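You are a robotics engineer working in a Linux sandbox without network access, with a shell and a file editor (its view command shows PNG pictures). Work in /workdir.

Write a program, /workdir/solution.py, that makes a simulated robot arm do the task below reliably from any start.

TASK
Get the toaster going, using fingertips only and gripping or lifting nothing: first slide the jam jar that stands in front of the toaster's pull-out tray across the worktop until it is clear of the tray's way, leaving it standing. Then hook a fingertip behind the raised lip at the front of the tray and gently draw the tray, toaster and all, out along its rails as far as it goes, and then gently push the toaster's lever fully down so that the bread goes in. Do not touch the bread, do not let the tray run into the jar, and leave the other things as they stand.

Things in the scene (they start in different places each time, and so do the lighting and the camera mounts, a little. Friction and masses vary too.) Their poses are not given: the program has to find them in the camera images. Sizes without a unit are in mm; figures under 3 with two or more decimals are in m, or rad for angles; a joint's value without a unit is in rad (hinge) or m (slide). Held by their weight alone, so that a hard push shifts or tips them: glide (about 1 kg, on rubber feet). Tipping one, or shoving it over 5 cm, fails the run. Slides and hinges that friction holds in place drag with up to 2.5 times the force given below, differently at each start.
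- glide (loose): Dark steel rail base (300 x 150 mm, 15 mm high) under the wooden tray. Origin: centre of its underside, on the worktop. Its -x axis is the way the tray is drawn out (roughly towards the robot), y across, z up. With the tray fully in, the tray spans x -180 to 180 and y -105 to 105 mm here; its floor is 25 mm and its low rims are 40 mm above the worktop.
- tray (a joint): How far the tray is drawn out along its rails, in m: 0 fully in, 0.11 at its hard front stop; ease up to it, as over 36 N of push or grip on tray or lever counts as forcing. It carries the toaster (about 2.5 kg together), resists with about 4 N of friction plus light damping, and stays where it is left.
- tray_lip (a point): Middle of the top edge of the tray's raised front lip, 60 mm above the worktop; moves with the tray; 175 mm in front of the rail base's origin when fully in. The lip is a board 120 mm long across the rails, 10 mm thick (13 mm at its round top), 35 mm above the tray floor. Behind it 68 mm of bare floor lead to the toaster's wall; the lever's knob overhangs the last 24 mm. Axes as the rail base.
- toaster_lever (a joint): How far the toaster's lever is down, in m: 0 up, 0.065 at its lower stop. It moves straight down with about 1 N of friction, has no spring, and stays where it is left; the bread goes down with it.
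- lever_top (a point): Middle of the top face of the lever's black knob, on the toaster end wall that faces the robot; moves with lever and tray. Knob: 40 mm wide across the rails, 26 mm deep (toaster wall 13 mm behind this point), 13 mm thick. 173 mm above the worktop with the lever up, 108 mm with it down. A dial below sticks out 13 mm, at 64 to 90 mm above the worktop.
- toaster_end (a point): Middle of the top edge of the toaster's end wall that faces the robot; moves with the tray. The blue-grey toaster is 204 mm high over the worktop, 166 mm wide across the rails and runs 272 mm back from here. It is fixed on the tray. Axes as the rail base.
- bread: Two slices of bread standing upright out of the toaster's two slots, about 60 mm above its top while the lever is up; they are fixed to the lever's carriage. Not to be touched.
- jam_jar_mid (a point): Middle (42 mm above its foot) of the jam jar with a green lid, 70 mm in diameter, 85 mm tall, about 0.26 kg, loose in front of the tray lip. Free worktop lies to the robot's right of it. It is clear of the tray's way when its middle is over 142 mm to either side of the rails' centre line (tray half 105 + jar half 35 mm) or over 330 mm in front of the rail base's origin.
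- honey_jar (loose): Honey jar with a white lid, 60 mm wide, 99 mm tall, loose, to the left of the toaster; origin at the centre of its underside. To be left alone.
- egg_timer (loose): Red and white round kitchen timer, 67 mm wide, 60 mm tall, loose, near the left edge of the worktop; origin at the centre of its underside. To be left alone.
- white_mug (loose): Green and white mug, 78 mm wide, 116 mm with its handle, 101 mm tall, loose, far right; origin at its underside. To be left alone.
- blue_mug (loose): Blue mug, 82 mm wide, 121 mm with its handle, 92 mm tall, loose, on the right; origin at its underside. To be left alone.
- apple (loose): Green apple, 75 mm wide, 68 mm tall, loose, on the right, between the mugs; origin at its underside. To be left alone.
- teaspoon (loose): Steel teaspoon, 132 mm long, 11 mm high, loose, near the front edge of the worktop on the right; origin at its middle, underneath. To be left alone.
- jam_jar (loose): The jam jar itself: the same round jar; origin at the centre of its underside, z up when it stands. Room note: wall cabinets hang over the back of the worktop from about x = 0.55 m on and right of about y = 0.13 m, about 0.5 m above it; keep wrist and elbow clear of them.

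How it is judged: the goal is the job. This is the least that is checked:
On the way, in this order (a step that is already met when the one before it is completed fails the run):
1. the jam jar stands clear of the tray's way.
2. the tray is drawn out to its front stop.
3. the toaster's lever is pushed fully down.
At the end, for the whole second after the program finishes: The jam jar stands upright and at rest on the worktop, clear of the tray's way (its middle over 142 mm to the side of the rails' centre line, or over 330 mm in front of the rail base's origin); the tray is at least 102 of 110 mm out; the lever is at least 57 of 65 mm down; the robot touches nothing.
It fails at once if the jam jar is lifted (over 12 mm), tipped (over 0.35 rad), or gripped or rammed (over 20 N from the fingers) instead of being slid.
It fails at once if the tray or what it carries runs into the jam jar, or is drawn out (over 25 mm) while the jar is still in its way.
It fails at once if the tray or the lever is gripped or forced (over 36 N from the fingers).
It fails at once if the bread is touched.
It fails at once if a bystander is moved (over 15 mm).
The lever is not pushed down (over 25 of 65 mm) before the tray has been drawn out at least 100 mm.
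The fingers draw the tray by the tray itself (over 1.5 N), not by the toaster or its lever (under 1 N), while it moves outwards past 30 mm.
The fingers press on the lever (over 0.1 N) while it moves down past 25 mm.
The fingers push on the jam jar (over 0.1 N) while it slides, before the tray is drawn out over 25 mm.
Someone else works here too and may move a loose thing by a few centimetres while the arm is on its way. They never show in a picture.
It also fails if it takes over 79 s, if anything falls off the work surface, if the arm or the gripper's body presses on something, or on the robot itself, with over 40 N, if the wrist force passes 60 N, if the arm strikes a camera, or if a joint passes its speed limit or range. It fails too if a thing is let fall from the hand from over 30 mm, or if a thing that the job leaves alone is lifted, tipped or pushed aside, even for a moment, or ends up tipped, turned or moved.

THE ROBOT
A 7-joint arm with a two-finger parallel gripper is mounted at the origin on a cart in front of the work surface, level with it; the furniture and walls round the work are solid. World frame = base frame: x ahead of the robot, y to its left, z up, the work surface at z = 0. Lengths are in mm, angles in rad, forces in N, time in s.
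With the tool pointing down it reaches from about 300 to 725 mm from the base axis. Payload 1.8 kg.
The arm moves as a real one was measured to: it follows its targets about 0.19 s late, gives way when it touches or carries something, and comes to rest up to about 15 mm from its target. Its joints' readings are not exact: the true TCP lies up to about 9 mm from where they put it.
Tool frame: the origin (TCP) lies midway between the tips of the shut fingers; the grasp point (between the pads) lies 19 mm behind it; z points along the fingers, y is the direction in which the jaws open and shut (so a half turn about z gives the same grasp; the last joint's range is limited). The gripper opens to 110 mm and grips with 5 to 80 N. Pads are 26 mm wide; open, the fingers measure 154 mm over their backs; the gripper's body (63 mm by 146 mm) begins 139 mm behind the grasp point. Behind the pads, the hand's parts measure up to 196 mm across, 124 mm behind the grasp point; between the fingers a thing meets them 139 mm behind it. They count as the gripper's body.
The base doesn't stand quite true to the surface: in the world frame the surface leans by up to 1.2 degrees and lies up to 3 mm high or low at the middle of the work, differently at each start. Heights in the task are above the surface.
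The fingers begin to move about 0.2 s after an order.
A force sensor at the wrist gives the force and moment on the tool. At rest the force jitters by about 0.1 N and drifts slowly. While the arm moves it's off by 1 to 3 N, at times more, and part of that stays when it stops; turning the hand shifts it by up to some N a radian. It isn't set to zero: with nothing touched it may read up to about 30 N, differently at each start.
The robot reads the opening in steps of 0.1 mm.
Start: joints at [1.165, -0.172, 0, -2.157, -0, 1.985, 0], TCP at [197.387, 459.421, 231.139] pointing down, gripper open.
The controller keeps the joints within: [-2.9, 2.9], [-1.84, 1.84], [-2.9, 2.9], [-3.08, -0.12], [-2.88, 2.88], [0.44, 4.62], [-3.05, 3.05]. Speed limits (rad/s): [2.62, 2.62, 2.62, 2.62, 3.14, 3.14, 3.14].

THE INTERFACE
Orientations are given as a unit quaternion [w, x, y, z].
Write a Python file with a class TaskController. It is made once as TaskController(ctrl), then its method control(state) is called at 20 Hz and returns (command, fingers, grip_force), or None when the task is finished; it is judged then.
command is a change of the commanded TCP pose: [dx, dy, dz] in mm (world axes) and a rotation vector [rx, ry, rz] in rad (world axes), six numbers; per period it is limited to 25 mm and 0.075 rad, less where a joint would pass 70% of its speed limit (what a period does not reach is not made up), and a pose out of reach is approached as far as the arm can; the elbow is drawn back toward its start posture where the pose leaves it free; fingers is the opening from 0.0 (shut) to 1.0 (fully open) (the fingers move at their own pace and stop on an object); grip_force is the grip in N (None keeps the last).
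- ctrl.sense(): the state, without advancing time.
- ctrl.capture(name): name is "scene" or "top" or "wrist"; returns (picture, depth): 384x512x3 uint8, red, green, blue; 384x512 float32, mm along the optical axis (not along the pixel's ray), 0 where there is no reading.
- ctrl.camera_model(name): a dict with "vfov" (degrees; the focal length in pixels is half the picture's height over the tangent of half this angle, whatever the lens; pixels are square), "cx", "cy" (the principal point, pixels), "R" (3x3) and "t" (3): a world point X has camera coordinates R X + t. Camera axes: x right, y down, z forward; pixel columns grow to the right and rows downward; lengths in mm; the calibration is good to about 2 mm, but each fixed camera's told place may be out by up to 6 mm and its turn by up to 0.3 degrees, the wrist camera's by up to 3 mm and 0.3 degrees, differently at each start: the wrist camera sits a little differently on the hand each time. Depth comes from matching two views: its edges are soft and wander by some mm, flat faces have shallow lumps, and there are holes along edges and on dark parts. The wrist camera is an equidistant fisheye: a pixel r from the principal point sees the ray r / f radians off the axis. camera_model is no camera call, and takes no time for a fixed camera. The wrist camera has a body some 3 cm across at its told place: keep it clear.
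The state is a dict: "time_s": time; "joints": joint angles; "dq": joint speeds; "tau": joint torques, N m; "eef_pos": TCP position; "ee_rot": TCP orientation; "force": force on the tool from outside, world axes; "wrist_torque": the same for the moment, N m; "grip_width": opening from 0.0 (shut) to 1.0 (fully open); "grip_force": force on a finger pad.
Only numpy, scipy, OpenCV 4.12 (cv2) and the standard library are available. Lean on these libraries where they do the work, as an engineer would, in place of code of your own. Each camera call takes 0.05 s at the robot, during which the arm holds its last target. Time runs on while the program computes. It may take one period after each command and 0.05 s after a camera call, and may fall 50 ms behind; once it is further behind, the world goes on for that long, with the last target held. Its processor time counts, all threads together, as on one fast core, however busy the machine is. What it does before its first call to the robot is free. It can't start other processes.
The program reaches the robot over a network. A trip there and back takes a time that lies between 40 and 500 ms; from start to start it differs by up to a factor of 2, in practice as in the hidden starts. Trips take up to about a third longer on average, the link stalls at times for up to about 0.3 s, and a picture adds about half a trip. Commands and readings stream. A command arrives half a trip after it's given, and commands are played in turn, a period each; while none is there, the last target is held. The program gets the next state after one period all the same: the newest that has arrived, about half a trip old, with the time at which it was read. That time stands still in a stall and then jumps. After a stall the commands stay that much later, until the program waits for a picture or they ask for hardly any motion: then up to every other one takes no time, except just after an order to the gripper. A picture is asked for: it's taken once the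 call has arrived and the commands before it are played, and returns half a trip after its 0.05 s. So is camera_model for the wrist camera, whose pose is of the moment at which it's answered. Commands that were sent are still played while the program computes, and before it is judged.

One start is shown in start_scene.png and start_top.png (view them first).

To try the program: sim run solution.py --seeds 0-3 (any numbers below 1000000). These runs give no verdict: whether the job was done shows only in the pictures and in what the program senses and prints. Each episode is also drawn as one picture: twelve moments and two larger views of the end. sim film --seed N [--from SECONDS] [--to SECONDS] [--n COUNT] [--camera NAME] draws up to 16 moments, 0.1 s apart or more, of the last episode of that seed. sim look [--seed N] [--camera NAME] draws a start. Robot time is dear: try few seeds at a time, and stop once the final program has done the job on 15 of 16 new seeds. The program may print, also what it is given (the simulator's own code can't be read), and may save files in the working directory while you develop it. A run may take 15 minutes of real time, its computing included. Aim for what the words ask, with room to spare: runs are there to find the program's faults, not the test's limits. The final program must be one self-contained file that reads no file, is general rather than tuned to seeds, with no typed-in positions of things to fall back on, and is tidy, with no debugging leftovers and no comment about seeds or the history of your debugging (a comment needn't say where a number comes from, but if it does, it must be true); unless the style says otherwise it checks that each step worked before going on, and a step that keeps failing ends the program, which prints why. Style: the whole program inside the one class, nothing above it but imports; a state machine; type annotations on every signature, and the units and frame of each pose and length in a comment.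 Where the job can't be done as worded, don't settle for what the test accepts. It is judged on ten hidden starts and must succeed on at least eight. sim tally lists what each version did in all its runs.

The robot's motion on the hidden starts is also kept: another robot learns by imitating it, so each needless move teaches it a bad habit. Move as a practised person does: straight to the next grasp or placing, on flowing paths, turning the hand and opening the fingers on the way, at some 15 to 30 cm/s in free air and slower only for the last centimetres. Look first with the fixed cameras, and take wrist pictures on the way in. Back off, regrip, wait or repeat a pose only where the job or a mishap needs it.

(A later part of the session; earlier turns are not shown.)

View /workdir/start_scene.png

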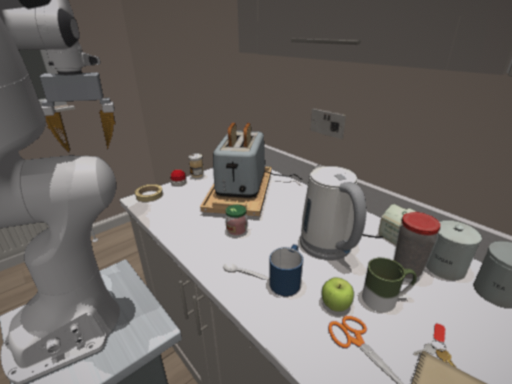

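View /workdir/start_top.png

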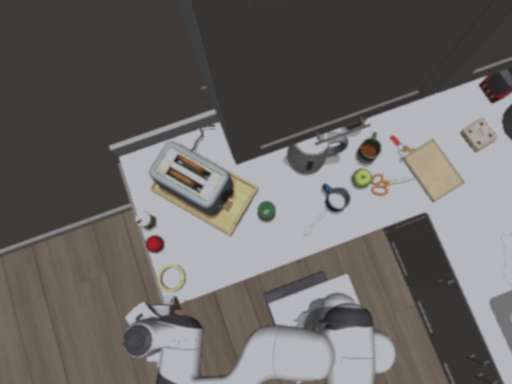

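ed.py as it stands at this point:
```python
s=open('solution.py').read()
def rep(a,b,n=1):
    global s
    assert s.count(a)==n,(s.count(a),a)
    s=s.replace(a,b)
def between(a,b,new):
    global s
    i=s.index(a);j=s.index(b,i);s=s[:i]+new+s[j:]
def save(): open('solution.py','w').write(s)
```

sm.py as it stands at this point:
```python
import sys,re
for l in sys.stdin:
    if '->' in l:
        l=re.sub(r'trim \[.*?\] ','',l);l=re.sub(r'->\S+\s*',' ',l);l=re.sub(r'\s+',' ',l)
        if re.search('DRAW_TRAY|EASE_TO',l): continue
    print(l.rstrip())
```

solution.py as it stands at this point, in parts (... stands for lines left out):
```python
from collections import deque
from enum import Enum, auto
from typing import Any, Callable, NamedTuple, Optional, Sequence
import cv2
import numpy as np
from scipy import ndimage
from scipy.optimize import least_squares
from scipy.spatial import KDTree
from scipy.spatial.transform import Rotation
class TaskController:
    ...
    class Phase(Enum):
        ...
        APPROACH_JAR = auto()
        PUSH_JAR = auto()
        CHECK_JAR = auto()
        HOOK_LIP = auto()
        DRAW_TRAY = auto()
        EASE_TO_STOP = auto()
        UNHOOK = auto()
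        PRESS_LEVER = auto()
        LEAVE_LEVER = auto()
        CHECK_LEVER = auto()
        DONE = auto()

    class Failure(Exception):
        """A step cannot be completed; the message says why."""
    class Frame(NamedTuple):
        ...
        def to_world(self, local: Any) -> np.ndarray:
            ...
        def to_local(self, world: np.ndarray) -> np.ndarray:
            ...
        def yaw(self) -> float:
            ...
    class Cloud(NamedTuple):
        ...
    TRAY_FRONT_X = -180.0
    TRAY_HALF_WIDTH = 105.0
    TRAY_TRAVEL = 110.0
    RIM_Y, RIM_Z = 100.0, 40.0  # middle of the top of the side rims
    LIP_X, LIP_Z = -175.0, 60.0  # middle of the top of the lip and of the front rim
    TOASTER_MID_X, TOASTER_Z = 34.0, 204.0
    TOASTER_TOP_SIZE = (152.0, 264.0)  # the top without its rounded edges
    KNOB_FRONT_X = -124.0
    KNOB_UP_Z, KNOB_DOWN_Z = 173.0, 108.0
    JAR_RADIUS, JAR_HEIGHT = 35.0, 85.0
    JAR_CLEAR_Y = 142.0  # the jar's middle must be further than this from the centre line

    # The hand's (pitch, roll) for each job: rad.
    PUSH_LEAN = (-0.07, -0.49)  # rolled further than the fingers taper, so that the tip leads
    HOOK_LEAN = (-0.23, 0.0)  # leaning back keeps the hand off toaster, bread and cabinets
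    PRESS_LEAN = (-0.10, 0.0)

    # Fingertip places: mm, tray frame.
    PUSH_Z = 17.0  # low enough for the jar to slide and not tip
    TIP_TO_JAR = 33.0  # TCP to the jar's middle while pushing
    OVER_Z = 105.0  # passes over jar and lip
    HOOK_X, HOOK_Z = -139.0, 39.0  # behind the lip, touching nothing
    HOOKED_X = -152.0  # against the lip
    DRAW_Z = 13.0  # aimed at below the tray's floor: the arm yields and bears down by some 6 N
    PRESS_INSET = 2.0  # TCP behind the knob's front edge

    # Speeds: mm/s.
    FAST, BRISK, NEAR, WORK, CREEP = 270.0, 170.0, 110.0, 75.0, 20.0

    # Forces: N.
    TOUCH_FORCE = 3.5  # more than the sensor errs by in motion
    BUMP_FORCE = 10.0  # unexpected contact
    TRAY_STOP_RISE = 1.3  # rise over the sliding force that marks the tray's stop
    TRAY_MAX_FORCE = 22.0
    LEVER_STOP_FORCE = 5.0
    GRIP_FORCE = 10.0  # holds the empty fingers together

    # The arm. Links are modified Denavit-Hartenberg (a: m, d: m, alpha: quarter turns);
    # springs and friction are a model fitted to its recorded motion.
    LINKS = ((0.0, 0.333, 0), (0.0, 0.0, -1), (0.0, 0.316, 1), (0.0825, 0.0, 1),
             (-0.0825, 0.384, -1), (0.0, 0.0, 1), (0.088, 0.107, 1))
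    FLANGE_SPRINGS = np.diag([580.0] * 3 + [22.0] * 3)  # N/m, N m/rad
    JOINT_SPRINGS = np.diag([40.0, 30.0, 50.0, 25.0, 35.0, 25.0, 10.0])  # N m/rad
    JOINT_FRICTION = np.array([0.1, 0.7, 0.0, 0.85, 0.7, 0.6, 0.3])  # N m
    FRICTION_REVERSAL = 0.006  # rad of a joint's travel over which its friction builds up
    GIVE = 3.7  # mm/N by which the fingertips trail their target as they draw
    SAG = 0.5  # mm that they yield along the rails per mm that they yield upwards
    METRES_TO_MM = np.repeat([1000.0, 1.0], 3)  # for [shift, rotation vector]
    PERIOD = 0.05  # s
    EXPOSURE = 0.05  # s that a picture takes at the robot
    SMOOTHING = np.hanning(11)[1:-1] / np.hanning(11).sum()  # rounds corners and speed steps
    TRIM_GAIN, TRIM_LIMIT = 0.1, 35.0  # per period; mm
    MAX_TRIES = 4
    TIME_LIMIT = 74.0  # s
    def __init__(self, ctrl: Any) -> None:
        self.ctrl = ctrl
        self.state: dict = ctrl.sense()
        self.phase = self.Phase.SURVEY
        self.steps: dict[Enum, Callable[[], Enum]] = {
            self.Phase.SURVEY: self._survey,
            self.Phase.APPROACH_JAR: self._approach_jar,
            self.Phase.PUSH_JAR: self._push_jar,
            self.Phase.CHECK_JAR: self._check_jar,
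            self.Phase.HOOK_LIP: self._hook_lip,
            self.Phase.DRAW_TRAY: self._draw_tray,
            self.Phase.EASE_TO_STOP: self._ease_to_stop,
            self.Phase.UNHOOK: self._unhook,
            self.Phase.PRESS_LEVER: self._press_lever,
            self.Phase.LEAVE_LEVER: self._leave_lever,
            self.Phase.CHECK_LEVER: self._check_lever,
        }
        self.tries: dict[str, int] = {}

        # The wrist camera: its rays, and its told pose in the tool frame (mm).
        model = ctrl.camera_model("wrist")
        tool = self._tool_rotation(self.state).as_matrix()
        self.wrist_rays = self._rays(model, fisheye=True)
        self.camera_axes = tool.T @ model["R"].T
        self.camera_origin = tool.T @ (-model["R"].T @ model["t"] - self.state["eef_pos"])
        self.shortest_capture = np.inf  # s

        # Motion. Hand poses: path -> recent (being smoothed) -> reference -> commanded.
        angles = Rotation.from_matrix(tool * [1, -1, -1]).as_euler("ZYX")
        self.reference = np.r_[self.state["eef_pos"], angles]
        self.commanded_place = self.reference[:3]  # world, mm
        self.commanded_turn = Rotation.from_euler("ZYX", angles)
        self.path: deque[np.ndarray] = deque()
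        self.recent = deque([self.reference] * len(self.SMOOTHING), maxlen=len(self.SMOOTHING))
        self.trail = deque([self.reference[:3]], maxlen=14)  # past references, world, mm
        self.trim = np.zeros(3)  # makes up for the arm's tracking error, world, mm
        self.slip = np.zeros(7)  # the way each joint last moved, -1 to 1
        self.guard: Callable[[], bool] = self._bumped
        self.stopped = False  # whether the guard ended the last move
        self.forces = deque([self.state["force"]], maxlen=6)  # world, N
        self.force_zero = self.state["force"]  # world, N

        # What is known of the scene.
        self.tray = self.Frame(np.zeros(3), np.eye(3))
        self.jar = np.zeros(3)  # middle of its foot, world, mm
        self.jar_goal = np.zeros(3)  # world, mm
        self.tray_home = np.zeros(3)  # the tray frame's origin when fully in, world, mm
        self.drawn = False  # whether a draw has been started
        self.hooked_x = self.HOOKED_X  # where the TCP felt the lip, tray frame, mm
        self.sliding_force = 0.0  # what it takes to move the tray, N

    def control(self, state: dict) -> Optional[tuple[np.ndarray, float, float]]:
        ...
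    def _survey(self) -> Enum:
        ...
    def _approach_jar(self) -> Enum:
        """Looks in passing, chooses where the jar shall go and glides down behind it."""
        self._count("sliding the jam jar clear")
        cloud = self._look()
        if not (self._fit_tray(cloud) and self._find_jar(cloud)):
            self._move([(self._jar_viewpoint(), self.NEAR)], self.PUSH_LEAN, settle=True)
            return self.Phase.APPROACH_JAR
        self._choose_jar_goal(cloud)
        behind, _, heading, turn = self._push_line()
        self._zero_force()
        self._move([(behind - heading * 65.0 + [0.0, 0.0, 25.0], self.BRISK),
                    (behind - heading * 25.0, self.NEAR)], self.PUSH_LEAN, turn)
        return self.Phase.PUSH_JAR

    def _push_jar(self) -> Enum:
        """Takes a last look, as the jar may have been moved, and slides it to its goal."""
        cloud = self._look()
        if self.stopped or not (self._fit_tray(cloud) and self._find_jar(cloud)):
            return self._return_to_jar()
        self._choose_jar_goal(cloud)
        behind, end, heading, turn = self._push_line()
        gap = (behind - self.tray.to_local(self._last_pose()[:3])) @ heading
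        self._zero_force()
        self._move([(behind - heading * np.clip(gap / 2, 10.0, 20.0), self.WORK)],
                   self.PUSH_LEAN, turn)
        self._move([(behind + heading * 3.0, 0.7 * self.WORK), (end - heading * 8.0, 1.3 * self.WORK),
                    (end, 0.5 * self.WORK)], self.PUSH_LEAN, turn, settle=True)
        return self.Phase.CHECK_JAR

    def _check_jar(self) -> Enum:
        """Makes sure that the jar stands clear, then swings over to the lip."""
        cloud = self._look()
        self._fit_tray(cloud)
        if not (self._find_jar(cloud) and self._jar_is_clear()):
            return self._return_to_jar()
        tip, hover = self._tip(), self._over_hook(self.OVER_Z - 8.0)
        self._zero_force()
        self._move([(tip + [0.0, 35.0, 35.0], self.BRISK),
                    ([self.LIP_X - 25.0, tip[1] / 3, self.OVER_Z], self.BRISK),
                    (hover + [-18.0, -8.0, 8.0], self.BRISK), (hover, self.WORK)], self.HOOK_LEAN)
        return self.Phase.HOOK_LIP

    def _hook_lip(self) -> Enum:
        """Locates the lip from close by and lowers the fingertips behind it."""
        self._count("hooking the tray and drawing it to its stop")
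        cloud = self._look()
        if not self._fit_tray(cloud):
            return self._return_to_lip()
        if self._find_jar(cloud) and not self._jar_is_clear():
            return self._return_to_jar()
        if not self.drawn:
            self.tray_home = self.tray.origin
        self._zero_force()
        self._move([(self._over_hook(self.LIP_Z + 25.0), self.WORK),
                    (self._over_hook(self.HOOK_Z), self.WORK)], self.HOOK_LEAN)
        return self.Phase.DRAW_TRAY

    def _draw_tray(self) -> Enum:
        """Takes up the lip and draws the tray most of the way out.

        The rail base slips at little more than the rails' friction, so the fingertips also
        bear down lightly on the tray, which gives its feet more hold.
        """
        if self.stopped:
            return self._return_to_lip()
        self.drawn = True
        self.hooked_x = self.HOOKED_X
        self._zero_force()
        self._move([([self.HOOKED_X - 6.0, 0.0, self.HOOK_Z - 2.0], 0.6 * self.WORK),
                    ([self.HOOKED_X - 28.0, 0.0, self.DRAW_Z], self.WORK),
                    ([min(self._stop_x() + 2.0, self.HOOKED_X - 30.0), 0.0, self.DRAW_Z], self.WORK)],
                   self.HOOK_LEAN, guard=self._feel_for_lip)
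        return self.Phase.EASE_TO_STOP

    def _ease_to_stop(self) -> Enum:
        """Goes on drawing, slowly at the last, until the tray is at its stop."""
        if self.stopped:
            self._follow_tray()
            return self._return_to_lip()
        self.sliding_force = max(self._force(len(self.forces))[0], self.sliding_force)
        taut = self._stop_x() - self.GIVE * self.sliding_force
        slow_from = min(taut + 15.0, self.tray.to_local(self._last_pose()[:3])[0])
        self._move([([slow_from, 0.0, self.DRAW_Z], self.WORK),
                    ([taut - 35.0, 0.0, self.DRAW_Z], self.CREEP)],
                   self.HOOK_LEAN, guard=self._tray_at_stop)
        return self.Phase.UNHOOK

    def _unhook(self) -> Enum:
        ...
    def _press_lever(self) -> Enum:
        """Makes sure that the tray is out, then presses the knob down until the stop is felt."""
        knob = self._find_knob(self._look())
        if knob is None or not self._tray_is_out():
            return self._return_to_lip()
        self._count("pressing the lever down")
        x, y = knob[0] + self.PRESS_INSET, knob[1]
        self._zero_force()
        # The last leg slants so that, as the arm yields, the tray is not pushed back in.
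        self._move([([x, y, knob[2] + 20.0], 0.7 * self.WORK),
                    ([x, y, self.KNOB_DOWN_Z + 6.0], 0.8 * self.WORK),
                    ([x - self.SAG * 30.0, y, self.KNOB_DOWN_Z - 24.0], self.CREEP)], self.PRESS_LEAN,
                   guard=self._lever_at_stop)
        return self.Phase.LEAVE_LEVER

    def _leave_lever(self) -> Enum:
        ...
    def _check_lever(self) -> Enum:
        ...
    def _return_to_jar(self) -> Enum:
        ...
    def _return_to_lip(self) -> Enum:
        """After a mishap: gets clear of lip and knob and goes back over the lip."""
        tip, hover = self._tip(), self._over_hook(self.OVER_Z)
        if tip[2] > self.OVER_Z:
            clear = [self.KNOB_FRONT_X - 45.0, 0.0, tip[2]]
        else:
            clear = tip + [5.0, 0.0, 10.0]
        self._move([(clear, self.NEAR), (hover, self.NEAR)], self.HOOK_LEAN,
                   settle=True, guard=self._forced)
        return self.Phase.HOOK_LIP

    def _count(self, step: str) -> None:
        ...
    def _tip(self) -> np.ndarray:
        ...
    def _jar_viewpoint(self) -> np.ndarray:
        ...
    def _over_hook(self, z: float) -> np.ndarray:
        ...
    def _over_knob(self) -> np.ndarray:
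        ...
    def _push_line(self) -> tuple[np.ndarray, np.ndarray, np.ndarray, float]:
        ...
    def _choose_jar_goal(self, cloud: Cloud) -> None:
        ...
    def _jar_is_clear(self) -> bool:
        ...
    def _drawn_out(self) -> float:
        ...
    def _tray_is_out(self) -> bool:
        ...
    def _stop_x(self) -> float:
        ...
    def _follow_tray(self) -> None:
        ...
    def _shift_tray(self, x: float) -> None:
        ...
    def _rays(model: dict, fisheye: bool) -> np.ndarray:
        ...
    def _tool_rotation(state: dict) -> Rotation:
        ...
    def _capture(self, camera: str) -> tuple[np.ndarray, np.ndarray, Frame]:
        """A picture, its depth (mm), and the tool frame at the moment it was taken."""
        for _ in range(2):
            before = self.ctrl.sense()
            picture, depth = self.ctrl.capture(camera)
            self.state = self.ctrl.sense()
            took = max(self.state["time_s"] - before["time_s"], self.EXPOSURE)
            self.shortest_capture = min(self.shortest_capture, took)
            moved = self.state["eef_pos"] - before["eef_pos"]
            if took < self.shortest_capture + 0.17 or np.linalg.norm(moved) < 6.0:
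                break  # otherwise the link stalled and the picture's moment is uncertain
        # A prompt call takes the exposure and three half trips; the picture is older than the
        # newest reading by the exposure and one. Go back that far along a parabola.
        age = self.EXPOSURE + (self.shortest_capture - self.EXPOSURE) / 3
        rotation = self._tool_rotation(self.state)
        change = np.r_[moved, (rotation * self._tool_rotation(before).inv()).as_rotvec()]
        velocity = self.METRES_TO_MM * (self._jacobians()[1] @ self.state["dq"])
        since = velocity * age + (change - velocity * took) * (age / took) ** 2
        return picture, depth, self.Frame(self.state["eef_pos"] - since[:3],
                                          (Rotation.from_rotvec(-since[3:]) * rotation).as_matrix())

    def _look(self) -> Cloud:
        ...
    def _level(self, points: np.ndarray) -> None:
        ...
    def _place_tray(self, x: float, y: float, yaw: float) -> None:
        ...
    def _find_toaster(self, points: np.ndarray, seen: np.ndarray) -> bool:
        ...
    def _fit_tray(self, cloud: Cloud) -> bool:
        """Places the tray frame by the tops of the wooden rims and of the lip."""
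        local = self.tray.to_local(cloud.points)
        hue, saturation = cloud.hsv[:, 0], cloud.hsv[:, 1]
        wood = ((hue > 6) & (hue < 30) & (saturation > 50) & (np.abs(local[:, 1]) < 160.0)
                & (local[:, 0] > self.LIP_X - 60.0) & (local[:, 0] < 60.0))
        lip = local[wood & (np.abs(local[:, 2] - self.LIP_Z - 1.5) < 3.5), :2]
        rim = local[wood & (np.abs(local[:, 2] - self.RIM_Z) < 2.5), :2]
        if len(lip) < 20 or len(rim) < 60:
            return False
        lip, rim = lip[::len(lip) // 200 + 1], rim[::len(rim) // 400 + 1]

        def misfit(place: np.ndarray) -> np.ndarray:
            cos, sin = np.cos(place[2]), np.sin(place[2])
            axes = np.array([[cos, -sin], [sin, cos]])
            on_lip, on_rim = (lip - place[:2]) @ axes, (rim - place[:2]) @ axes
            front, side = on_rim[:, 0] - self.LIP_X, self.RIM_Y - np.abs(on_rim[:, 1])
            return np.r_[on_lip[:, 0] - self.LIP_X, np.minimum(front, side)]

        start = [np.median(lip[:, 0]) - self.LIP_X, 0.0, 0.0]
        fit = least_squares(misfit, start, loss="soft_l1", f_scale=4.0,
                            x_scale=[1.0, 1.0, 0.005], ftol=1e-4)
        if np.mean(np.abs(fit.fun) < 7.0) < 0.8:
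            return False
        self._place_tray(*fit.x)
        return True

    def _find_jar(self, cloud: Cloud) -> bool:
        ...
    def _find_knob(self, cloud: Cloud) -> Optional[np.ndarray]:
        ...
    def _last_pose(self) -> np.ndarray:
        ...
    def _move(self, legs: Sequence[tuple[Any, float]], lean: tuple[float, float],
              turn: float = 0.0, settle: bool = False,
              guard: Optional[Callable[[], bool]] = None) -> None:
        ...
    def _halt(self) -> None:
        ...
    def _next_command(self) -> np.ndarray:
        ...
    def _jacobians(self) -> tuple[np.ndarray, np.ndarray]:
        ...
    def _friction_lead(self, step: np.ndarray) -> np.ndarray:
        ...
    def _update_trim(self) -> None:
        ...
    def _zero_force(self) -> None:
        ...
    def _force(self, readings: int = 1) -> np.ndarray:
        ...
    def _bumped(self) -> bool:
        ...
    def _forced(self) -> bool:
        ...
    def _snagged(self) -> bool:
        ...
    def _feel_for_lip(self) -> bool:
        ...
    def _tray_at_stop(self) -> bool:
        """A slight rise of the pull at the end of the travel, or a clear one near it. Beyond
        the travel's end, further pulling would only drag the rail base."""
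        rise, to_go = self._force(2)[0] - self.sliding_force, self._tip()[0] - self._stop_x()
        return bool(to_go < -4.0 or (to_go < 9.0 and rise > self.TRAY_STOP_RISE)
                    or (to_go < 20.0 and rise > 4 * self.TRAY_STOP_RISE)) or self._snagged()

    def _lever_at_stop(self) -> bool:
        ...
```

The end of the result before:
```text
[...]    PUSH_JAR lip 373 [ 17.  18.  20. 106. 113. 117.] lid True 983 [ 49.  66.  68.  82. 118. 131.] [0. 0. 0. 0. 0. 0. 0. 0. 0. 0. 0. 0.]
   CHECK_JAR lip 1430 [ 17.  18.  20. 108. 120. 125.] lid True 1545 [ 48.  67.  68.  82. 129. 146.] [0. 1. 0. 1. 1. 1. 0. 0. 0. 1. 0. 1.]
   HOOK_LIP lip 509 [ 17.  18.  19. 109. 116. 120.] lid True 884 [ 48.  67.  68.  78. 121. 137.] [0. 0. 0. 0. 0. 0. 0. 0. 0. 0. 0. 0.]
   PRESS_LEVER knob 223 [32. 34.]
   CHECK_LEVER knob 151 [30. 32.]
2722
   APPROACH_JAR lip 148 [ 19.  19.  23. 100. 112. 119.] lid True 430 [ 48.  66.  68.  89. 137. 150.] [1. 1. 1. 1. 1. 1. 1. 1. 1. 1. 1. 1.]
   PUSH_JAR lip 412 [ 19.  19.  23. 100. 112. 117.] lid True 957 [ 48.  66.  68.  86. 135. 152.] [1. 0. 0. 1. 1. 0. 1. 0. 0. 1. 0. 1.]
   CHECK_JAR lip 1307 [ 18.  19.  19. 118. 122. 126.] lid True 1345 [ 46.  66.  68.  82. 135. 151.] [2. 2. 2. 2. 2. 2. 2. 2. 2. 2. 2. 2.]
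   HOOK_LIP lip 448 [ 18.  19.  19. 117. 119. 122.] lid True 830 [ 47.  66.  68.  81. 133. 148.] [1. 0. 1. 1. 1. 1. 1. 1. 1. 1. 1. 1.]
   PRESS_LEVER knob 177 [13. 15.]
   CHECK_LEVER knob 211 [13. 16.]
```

```bash
cd /workdir; python3 - <<'E'
from ed import *
between("    HOOK_LEAN =","\n    # Fingertip places",'''    HOOK_LEAN = (-0.23, -0.13)  # back from toaster and bread, left from the wall cabinets
    PRESS_LEAN = (-0.10, -0.08)
''')
rep("(hue < 30)","(hue < 36)")
rep("springs and friction are a model fitted to its recorded motion.","springs and friction are a rough model of how it follows its targets.")
between("            if took < self.shortest_capture","        # A prompt call",'''            velocity = self.METRES_TO_MM * (self._jacobians()[1] @ self.state["dq"])
            # If the link stalled while the arm came to rest, the picture's moment is unknown.
            if (took < self.shortest_capture + 0.15 or np.linalg.norm(moved) < 6.0
                    or np.linalg.norm(velocity[:3]) > 55.0):
                break
''')
rep('''        velocity = self.METRES_TO_MM * (self._jacobians()[1] @ self.state["dq"])
        since''','''        since''')
rep('''@ heading
        self._zero_force()
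''','''@ heading
        if gap < 10.0:  # the jar has come nearer: do not glide on into it
            self._halt()
        self._zero_force()
''')
rep("        if not self._fit_tray(cloud):\n            return self._return_to_lip()","        if self.stopped or not self._fit_tray(cloud):\n            return self._return_to_lip()")
rep("        if knob is None or not self._tray_is_out():","        if self.stopped or knob is None or not self._tray_is_out():")
between("        if tip[2] > self.OVER_Z:","        return self.Phase.HOOK_LIP",'''        if tip[2] > self.OVER_Z:
            places = [[self.KNOB_FRONT_X - 45.0, 0.0, tip[2]], hover]
        else:
            places = [tip + [5.0, 0.0, 10.0], [tip[0] - 5.0, tip[1], self.OVER_Z], hover]
        self._move([(place, self.NEAR) for place in places], self.HOOK_LEAN,
                   settle=True, guard=self._forced)
''')
save()
E
cat > inj.txt <<'E'

_B2=TaskController
class TaskController(_B2):
    """fault injection"""
    nj=nt=nk=0
    def _find_jar(s,c):
        r=super()._find_jar(c);s.nj+=1
        if r and s.nj<=CFG['jn']: s.jar=s.jar+s.tray.axes@np.array(CFG['j']+[0.])
        return r
    def _fit_tray(s,c):
        r=super()._fit_tray(c)
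        if r and s.phase.name=='HOOK_LIP':
            s.nt+=1
            if s.nt==1:s._shift_tray(CFG['t'])
        return r
    def _find_knob(s,c):
        r=super()._find_knob(c);s.nk+=1
        if r is not None and s.phase.name=='PRESS_LEVER' and s._tray_is_out() and CFG['k']:
            r=r+[CFG['k'],0,0];CFG['k']=0
        return r
E
(cat solution.py wrap.txt inj.txt; echo "CFG=dict(jn=2,j=[-22.,-30.],t=-22.,k=-25.)") > dbg_a.py
(cat solution.py wrap.txt inj.txt; echo "CFG=dict(jn=3,j=[-30.,10.],t=-50.,k=0)") > dbg_b.py
sim run dbg_a.py --seeds 11 | python3 sm.py;sim run dbg_b.py --seeds 12 | python3 sm.py
```

```text
seed 11: ran (27.27 s)
  peaks (forces smoothed over 0.04 s; joint_speed as a share of its limit): {'wrist_N': 16.31, 'joint_speed': 0.24}
  printed:
 0.03 SURVEY tip [-278. 404. 237.7] lip [521.8 194.7 58.3] 36.5 jar [488.8 71.9] [-274.5 -78.4] goal [-710.2 154.4] out 0.0 cap 0.14 hk -152.0 sl 0.0
 1.48 APPROACH_JAR tip [-295.3 168.3 136.7] lip [542.8 198.3 66.2] 37.7 jar [508.1 76.3] [-278.2 -73.8] goal [-278.2 -170. ] out 0.0 cap 0.20 hk -152.0 sl 0.0
 2.67 PUSH_JAR tip [-279.9 13.2 36.5] lip [539.3 197.3 61.7] 37.9 jar [504.9 113. ] [-254.9 -44.1] goal [-254.9 -170. ] out 0.0 cap 0.13 hk -152.0 sl 0.0
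 5.21 CHECK_JAR tip [-253.7 -134.4 20.7] lip [539.1 195.2 58.6] 37.9 jar [584. 11.3] [-253.3 -171.3] goal [-253.2 -168.5] out 0.0 cap 0.45 hk -152.0 sl 0.0
 7.06 HOOK_LIP tip [-161.7 -11.6 107.4] lip [525. 179.5 59.6] 37.8 jar [584.8 9.7] [-232.3 -169. ] goal [-232. -164.5] out 0.0 cap 0.12 hk -152.0 sl 0.0
 9.23 HOOK_LIP tip [-171.8 -3.7 103. ] lip [543.7 194.2 59.5] 37.9 jar [583.9 10.6] [-256.5 -168. ] goal [-256.1 -164.6] out -23.7 cap 0.13 hk -147.2 sl 0.0
 14.03 UNHOOK STOP tip [-147.9 -1. 31.3] lip [453.4 123.9 58.4] 37.9 jar [583.9 10.6] [-142.1 -168. ] goal [-141.6 -164.6] out 90.8 cap 0.13 hk -147.9 sl 6.7
          knob [-124.    -7.6  173. ]
 15.62 PRESS_LEVER tip [-146.4 1. 191.2] lip [445.2 118. 58.9] 37.9 jar [583.9 10.6] [-132. -168.] goal [-131.5 -164.6] out 100.9 cap 0.26 hk -147.9 sl 6.7
 19.43 LEAVE_LEVER tip [-156.7 -7.6 94.7] lip [445.2 118. 58.9] 37.9 jar [583.9 10.6] [-132. -168.] goal [-131.5 -164.6] out 100.9 cap 0.26 hk -147.9 sl 6.7
          knob [-124.    -7.2  173. ]
 20.43 CHECK_LEVER tip [-178. -9.1 146.3] lip [444.7 117.6 59. ] 37.9 jar [583.9 10.6] [-131.1 -168. ] goal [-130.7 -164.6] out 101.7 cap 0.39 hk -147.9 sl 6.7
          knob [-124.    -9.3  173. ]
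 21.73 PRESS_LEVER tip [-155. -3.2 200.9] lip [444. 117.2 59.6] 37.9 jar [583.9 10.6] [-130.3 -168. ] goal [-129.9 -164.6] out 102.5 cap 0.14 hk -147.9 sl 6.7
 24.77 LEAVE_LEVER STOP tip [-124.9 -11.3 106.3] lip [444. 117.2 59.6] 37.9 jar [583.9 10.6] [-130.3 -168. ] goal [-129.9 -164.6] out 102.5 cap 0.14 hk -147.9 sl 6.7
          knob [-124.   -8.  108.]
    The jam jar is aside, the tray is out and the lever is down.
 25.77 CHECK_LEVER tip [-149.8 -13.7 157.5] lip [444.5 117.5 59.7] 37.9 jar [583.9 10.6] [-131.1 -168. ] goal [-130.6 -164.6] out 101.8 cap 0.18 hk -147.9 sl 6.7
    key 8668
      maxF before CHECK_JAR 1.9  maxF before DRAW_TRAY 1.2  maxF before EASE_TO_STOP 9.8  maxF before UNHOOK 12.5  maxF before LEAVE_LEVER 3.7  maxF before PRESS_LEVER 12.1  maxF before CHECK_LEVER 8.4
seed 11 drawn, picture: /workdir/pics/film_22_11.png
1 run
seed 12: ran (37.31 s)
  peaks (forces smoothed over 0.04 s; joint_speed as a share of its limit): {'wrist_N': 12.56, 'joint_speed': 0.25}
  printed:
 0.03 SURVEY tip [-236.2 448.7 247.3] lip [549.3 168.8 52.8] 42.6 jar [436.3 128.8] [-285.6 48. ] goal [-694.1 247.9] out 0.0 cap 0.12 hk -152.0 sl 0.0
 1.19 APPROACH_JAR tip [-275.8 281.2 130.7] lip [552.8 172.6 73. ] 43.2 jar [446.5 133.5] [-280.7 45.8] goal [-280.7 -170. ] out 0.0 cap 0.13 hk -152.0 sl 0.0
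 2.27 PUSH_JAR tip [-278.3 129.5 36.9] lip [549.6 175. 69.4] 44.1 jar [444.9 133.4] [-280.3 44.3] goal [-280.3 -170. ] out 0.0 cap 0.12 hk -152.0 sl 0.0
 5.55 CHECK_JAR tip [-275.8 -135.6 18. ] lip [548.9 169.3 66.3] 44.2 jar [514. 131.2] [-227.3 -1.5] goal [-275.6 -166.2] out 0.0 cap 0.39 hk -152.0 sl 0.0
 9.64 APPROACH_JAR tip [-236.8 159.3 102.6] lip [552. 174.7 70.4] 43.2 jar [516.9 136.4] [-228. -2.4] goal [-233.8 -170. ] out 0.0 cap 0.18 hk -152.0 sl 0.0
 10.77 PUSH_JAR tip [-227.9 86.4 37.6] lip [552.4 173.7 67.6] 43.6 jar [517.4 134.7] [-228.3 -2.6] goal [-234.2 -170. ] out 0.0 cap 0.14 hk -152.0 sl 0.0
 13.66 CHECK_JAR tip [-230.8 -132.7 16.8] lip [551.2 170.1 66.4] 44.4 jar [624.4 8.2] [-236.6 -165.4] goal [-232.6 -167.4] out 0.0 cap 0.15 hk -152.0 sl 0.0
 15.17 HOOK_LIP tip [-132.3 -13.4 105.2] lip [517.7 132.9 68. ] 43.6 jar [624.1 4.7] [-186.7 -164.4] goal [-180.2 -163.9] out 0.0 cap 0.12 hk -152.0 sl 0.0
 19.69 UNHOOK STOP tip [-159.6 0.5 13.4] lip [434.8 54. 67. ] 43.6 jar [624.1 4.7] [ -72.3 -164.4] goal [ -65.7 -163.9] out 114.4 cap 0.12 hk -159.6 sl 0.3
          knob None
 21.13 PRESS_LEVER tip [-157.1 0.4 193.5] lip [435. 54.5 66.9] 43.5 jar [624.1 4.7] [ -72.3 -164.4] goal [ -65.7 -163.9] out 114.4 cap 0.12 hk -159.6 sl 0.3
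 22.82 HOOK_LIP tip [-318.2 0.2 104.2] lip [550. 164. 67.8] 43.2 jar [621.6 1.3] [-234.4 -165.8] goal [-223.7 -164.6] out -44.6 cap 0.12 hk -159.6 sl 0.3
 29.79 UNHOOK STOP tip [-145.7 -7.8 32.7] lip [443.7 64.3 67.3] 43.2 jar [621.6 1.3] [ -88.6 -165.8] goal [ -77.9 -164.6] out 101.2 cap 0.12 hk -145.7 sl 8.9
          knob [-124.   -11.   172.4]
 31.38 PRESS_LEVER tip [-146.7 1.2 192.4] lip [437.4 58.6 67.3] 43.2 jar [621.6 1.3] [ -80. -165.8] goal [ -69.3 -164.6] out 109.8 cap 0.36 hk -145.7 sl 8.9
 34.75 LEAVE_LEVER STOP tip [-126.9 -12.6 102.7] lip [437.4 58.6 67.3] 43.2 jar [621.6 1.3] [ -80. -165.8] goal [ -69.3 -164.6] out 109.8 cap 0.36 hk -145.7 sl 8.9
          knob [-124.   -11.2  107.7]
    The jam jar is aside, the tray is out and the lever is down.
 35.75 CHECK_LEVER tip [-151. -12.3 150.3] lip [437.5 58.7 67.6] 43.2 jar [621.6 1.3] [ -80.1 -165.8] goal [ -69.4 -164.6] out 109.7 cap 0.24 hk -145.7 sl 8.9
    key 4496
      maxF before CHECK_JAR 2.4  maxF before DRAW_TRAY 1.6  maxF before EASE_TO_STOP 11.6  maxF before UNHOOK 12.5  maxF before LEAVE_LEVER 4.4  maxF before PRESS_LEVER 12.3  maxF before CHECK_LEVER 9.5
seed 12 drawn, picture: /workdir/pics/film_23_12.png
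1 run
```

```bash
cd /workdir; python3 - <<'E'
from ed import *
rep("        self.drawn = True\n        self.hooked_x","        self.hooked_x")
rep('''        self.sliding_force = max(self._force(len(self.forces))[0], self.sliding_force)
''','''        force = self._force(len(self.forces))
        if not self.drawn and np.linalg.norm(force) < self.TOUCH_FORCE:
            return self._return_to_lip()  # the fingertips missed the lip
        self.drawn = True
        self.sliding_force = max(force[0], self.sliding_force)
''')
rep("# whether a draw has been started","# whether the tray has been set moving")
rep("        if not self.drawn:\n            self.tray_home","        if not self.drawn or self._drawn_out() < 0.0:\n            self.tray_home")
rep('''(to_go < 9.0 and rise > self.TRAY_STOP_RISE)
                    or (to_go < 20.0 and rise > 4 * self.TRAY_STOP_RISE))''','''(to_go < 9.0 and rise > self.SLIGHT_RISE)
                    or (to_go < 16.0 and rise > self.CLEAR_RISE))''')
rep("    TRAY_STOP_RISE = 1.3  # rise over the sliding force that marks the tray's stop","    SLIGHT_RISE, CLEAR_RISE = 1.3, 3.0  # over the sliding force: they mark the tray's stop")
save()
E
cat > meas.txt <<'E'

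_B3=TaskController
class TaskController(_B3):
    def _edge(s,c):
        Q=s.tray.to_local(c.points);z=np.median(Q[(Q[:,2]>190)&(Q[:,2]<215)&(Q[:,0]<-60)&(Q[:,0]>-110)&(abs(Q[:,1])<60),2]);T=Q[(abs(Q[:,2]-z+2)<4)&(Q[:,0]<-50)&(abs(Q[:,1])<100)&(Q[:,0]>-115)]
        return np.array([np.percentile(T[abs(T[:,1])<35,0],2),np.percentile(T[T[:,0]>-70,1],[1,99]).mean(),z])
    def _find_knob(s,c):
        r=super()._find_knob(c)
        if s.phase.name=='PRESS_LEVER':s.e0=s._edge(c)
        return r
    def _leave_lever(s):
        F=s.tray;c=s._look();s.tray=F;print('      toaster edge at look',s.e0,'shift at press',s._edge(c)-s.e0)
        Q=s.tray.to_local(c.points);return super()._leave_lever()
E
cat solution.py wrap.txt meas.txt > dbg_m.py;  sim run dbg_m.py --seeds 12-14 | python3 sm.py; (cat solution.py wrap.txt inj.txt; echo "CFG=dict(jn=2,j=[15.,-35.],t=-50.,k=0)") > dbg_b.py; sim run dbg_b.py --seeds 15 | python3 sm.py
```

```text
seed 12: ran (18.37 s)
  peaks (forces smoothed over 0.04 s; joint_speed as a share of its limit): {'wrist_N': 12.33, 'joint_speed': 0.28}
  printed:
 0.03 SURVEY tip [-236.2 448.7 247.3] lip [549.3 168.8 52.8] 42.6 jar [465.1 141.7] [-255.6 38. ] goal [-694.1 247.9] out 0.0 cap 0.12 hk -152.0 sl 0.0
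 1.19 APPROACH_JAR tip [-255. 272.4 131. ] lip [553.7 173.1 72.8] 43.4 jar [475.3 144.9] [-252.7 35. ] goal [-252.7 -170. ] out 0.0 cap 0.13 hk -152.0 sl 0.0
 2.27 PUSH_JAR tip [-251.2 117.5 36.5] lip [550.5 175.5 69.2] 43.9 jar [474.1 145.2] [-252.1 32.5] goal [-252.1 -170. ] out 0.0 cap 0.12 hk -152.0 sl 0.0
 5.38 CHECK_JAR tip [-248.3 -134.7 18. ] lip [550.2 170.5 66.3] 43.9 jar [609.7 -5.3] [-254.6 -166.6] goal [-248.1 -166.6] out 0.0 cap 0.40 hk -152.0 sl 0.0
 7.13 HOOK_LIP tip [-181.5 -9.1 104.7] lip [554. 167.5 68.6] 43.5 jar [611.8 -9.5] [-255.5 -166.3] goal [-247.7 -161.7] out 0.0 cap 0.17 hk -152.0 sl 0.0
 11.16 UNHOOK STOP tip [-151.3 -1.5 32.3] lip [480.1 97.3 67.6] 43.5 jar [611.8 -9.5] [-153.6 -166.3] goal [-145.8 -161.7] out 101.9 cap 0.17 hk -151.3 sl 9.6
          knob [-124.    -4.8  172.3]
 12.77 PRESS_LEVER tip [-153.5 0. 194.8] lip [477.2 94.8 66.7] 43.5 jar [611.8 -9.5] [-149.4 -166.3] goal [-141.5 -161.7] out 106.1 cap 0.11 hk -151.3 sl 9.6
          toaster edge at look [-91.3  -4.4 202.7] shift at press [1.7 2.8 1. ]
 15.80 LEAVE_LEVER STOP tip [-125. -3.8 103.7] lip [477.2 94.8 66.7] 43.5 jar [611.8 -9.5] [-149.4 -166.3] goal [-141.5 -161.7] out 106.1 cap 0.17 hk -151.3 sl 9.6
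          knob [-124.    -4.6  107.7]
    The jam jar is aside, the tray is out and the lever is down.
 16.93 CHECK_LEVER tip [-149.7 -5.2 151.9] lip [477.9 95.4 68.2] 43.5 jar [611.8 -9.5] [-150.4 -166.3] goal [-142.5 -161.7] out 105.1 cap 0.12 hk -151.3 sl 9.6
    key 4496
      maxF before CHECK_JAR 1.7  maxF before DRAW_TRAY 0.9  maxF before EASE_TO_STOP 11.4  maxF before UNHOOK 11.2  maxF before LEAVE_LEVER 4.6  maxF before PRESS_LEVER 12.3  maxF before CHECK_LEVER 8.3
seed 13: ran (19.08 s, 0.05 s of it while the program computed)
  peaks (forces smoothed over 0.04 s; joint_speed as a share of its limit): {'wrist_N': 11.24, 'joint_speed': 0.26}
  printed:
 0.03 SURVEY tip [-312.6 397.2 219.7] lip [542.6 222.5 67.6] 36.4 jar [484.5 193.3] [-238.9 10.4] goal [-743.5 142.1] out 0.0 cap 0.12 hk -152.0 sl 0.0
 1.16 APPROACH_JAR tip [-268. 240.8 141.1] lip [544.9 229.2 74.9] 37.2 jar [489. 201.6] [-237.2 11.6] goal [-237.2 -170. ] out 0.0 cap 0.13 hk -152.0 sl 0.0
 2.24 PUSH_JAR tip [-230.5 96.6 37.6] lip [543.7 228.2 71.1] 37.4 jar [489.3 196.8] [-238.2 8.1] goal [-238.2 -170. ] out 0.0 cap 0.14 hk -152.0 sl 0.0
 5.24 CHECK_JAR tip [-232.8 -133.3 19. ] lip [541.8 224.1 67.5] 37.6 jar [600.3 57.3] [-231. -167.7] goal [-234.4 -167.6] out 0.0 cap 0.18 hk -152.0 sl 0.0
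 6.78 HOOK_LIP tip [-179.4 -3.8 104.6] lip [545.8 222.6 69.1] 36.9 jar [602.4 53.6] [-231.5 -168.9] goal [-234.4 -164.6] out 0.0 cap 0.26 hk -152.0 sl 0.0
 11.43 UNHOOK STOP tip [-152. 2.8 32.7] lip [458.7 157.3 68.2] 36.9 jar [602.4 53.6] [-122.7 -168.9] goal [-125.6 -164.6] out 108.8 cap 0.26 hk -152.0 sl 7.8
          knob [-124.    -6.7  172.4]
 13.03 PRESS_LEVER tip [-154.1 0.5 194.7] lip [456.5 156.2 69.5] 36.9 jar [602.4 53.6] [-120. -168.9] goal [-122.9 -164.6] out 111.5 cap 0.19 hk -152.0 sl 7.8
          toaster edge at look [-91.   -4.8 202.7] shift at press [ 0.2  2.2 -1.1]
 16.27 LEAVE_LEVER STOP tip [-127.3 -8.2 101.8] lip [456.5 156.2 69.5] 36.9 jar [602.4 53.6] [-120. -168.9] goal [-122.9 -164.6] out 111.5 cap 0.32 hk -152.0 sl 7.8
          knob [-124.    -6.1  107.6]
    The jam jar is aside, the tray is out and the lever is down.
 17.59 CHECK_LEVER tip [-151.2 -9.9 150.1] lip [456.2 155.9 70.4] 36.9 jar [602.4 53.6] [-119.6 -168.9] goal [-122.5 -164.6] out 111.9 cap 0.17 hk -152.0 sl 7.8
    key 2835
      maxF before CHECK_JAR 2.7  maxF before DRAW_TRAY 1.1  maxF before EASE_TO_STOP 9.1  maxF before UNHOOK 9.7  maxF before LEAVE_LEVER 4.9  maxF before PRESS_LEVER 11.3  maxF before CHECK_LEVER 10.1
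seed 14: ran (18.67 s)
  peaks (forces smoothed over 0.04 s; joint_speed as a share of its limit): {'wrist_N': 12.87, 'joint_speed': 0.28}
  printed:
 0.03 SURVEY tip [-205.3 460.9 241.5] lip [550.8 158.7 55.6] 45.8 jar [479.2 127.3] [-247.2 30.2] goal [-672.3 285.3] out 0.0 cap 0.12 hk -152.0 sl 0.0
 1.26 APPROACH_JAR tip [-243.6 265.8 131.2] lip [553.1 160.8 70.7] 45.4 jar [491.9 130.7] [-240.5 23.7] goal [-240.5 -170. ] out 0.0 cap 0.15 hk -152.0 sl 0.0
 2.37 PUSH_JAR tip [-243.8 111.7 37.2] lip [551.5 159. 66.3] 45.2 jar [490.6 126.5] [-241.9 21.4] goal [-241.9 -170. ] out 0.0 cap 0.14 hk -152.0 sl 0.0
 5.51 CHECK_JAR tip [-239. -133. 17.1] lip [550.2 154.6 64.4] 46.0 jar [627.8 -6.6] [-237.7 -166.6] goal [-239.9 -166.9] out 0.0 cap 0.12 hk -152.0 sl 0.0
 6.97 HOOK_LIP tip [-182.5 -12.8 104.5] lip [553.8 151.6 65.9] 45.1 jar [628.1 -12.2] [-238.9 -166.6] goal [-237.4 -162.7] out 0.0 cap 0.12 hk -152.0 sl 0.0
 11.21 UNHOOK STOP tip [-148.9 -2.6 32.3] lip [480.7 78.2 65.1] 45.1 jar [628.1 -12.2] [-135.4 -166.6] goal [-133.9 -162.7] out 103.6 cap 0.12 hk -148.9 sl 7.7
          knob [-124.    -4.6  172.2]
 12.76 PRESS_LEVER tip [-153.9 0.2 194.5] lip [477.9 75.7 64.8] 45.1 jar [628.1 -12.2] [-131.3 -166.6] goal [-129.8 -162.7] out 107.7 cap 0.22 hk -148.9 sl 7.7
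          toaster edge at look [-91.2  -2.9 202.5] shift at press [1.7 1.8 0.7]
 15.83 LEAVE_LEVER STOP tip [-123. -4.7 104.8] lip [477.9 75.7 64.8] 45.1 jar [628.1 -12.2] [-131.3 -166.6] goal [-129.8 -162.7] out 107.7 cap 0.12 hk -148.9 sl 7.7
          knob [-124.    -4.5  107.7]
    The jam jar is aside, the tray is out and the lever is down.
 16.91 CHECK_LEVER tip [-146.9 -6. 156.3] lip [478.4 76.2 65.3] 45.1 jar [628.1 -12.2] [-132. -166.6] goal [-130.5 -162.7] out 106.9 cap 0.43 hk -148.9 sl 7.7
    key 7248
      maxF before CHECK_JAR 1.3  maxF before DRAW_TRAY 1.1  maxF before EASE_TO_STOP 10.6  maxF before UNHOOK 10.5  maxF before LEAVE_LEVER 4.9  maxF before PRESS_LEVER 13.0  maxF before CHECK_LEVER 8.3
seed 12 drawn, picture: /workdir/pics/film_26_12.png
seed 13 drawn, picture: /workdir/pics/film_26_13.png
seed 14 drawn, picture: /workdir/pics/film_26_14.png
3 run
seed 15: ran (24.64 s)
  peaks (forces smoothed over 0.04 s; joint_speed as a share of its limit): {'wrist_N': 11.68, 'joint_speed': 0.3}
  printed:
 0.03 SURVEY tip [-191.7 444.5 224. ] lip [529.3 166.3 62.6] 46.1 jar [503.1 119.6] [-227.5 -14.3] goal [-662.7 265. ] out 0.0 cap 0.11 hk -152.0 sl 0.0
 1.34 APPROACH_JAR tip [-239.4 217.7 135. ] lip [533.2 175.6 69.3] 44.2 jar [507.7 122.5] [-232. -20.2] goal [-232. -170.] out 0.0 cap 0.12 hk -152.0 sl 0.0
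 2.42 PUSH_JAR tip [-234.3 67.3 38.9] lip [531.3 176.3 64.7] 44.4 jar [473.9 139.3] [-243.3 13.6] goal [-243.3 -170. ] out 0.0 cap 0.12 hk -152.0 sl 0.0
 5.44 CHECK_JAR tip [-240.8 -134.4 17.1] lip [530.1 173.6 63. ] 44.6 jar [599.7 12.3] [-239.7 -163.8] goal [-240.8 -168.7] out 0.0 cap 0.25 hk -152.0 sl 0.0
 7.04 HOOK_LIP tip [-135. -14.3 103.1] lip [497.1 136.7 64.7] 44.4 jar [602.1 7.9] [-191. -165.2] goal [-190.7 -165.2] out 0.0 cap 0.33 hk -152.0 sl 0.0
 12.82 HOOK_LIP tip [-205.1 -3.2 107. ] lip [531.6 169.7 65.4] 43.9 jar [601.1 8.3] [-237.5 -164.2] goal [-236.8 -165.2] out 0.0 cap 0.47 hk -159.2 sl 0.0
 17.70 UNHOOK STOP tip [-148.5 -3.1 29.6] lip [458.8 99.7 64.1] 43.9 jar [601.1 8.3] [-136.5 -164.2] goal [-135.7 -165.2] out 101.1 cap 0.47 hk -148.5 sl 7.1
          knob [-124.    -5.9  173.1]
 19.24 PRESS_LEVER tip [-154.1 -0.2 194.3] lip [456.5 97.9 65. ] 43.9 jar [601.1 8.3] [-133.3 -164.2] goal [-132.6 -165.2] out 104.2 cap 0.14 hk -148.5 sl 7.1
 22.23 LEAVE_LEVER STOP tip [-124.3 -4.7 104.1] lip [456.5 97.9 65. ] 43.9 jar [601.1 8.3] [-133.3 -164.2] goal [-132.6 -165.2] out 104.2 cap 0.14 hk -148.5 sl 7.1
          knob [-124.    -4.1  108. ]
    The jam jar is aside, the tray is out and the lever is down.
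 23.18 CHECK_LEVER tip [-149.1 -6.1 154.2] lip [457. 98.4 64.1] 43.9 jar [601.1 8.3] [-134.1 -164.2] goal [-133.3 -165.2] out 103.4 cap 0.13 hk -148.5 sl 7.1
    key 2654
      maxF before CHECK_JAR 1.5  maxF before DRAW_TRAY 1.3  maxF before EASE_TO_STOP 9.6  maxF before UNHOOK 9.8  maxF before LEAVE_LEVER 4.7  maxF before PRESS_LEVER 11.5  maxF before CHECK_LEVER 8.1
seed 15 drawn, picture: /workdir/pics/film_27_15.png
1 run
```

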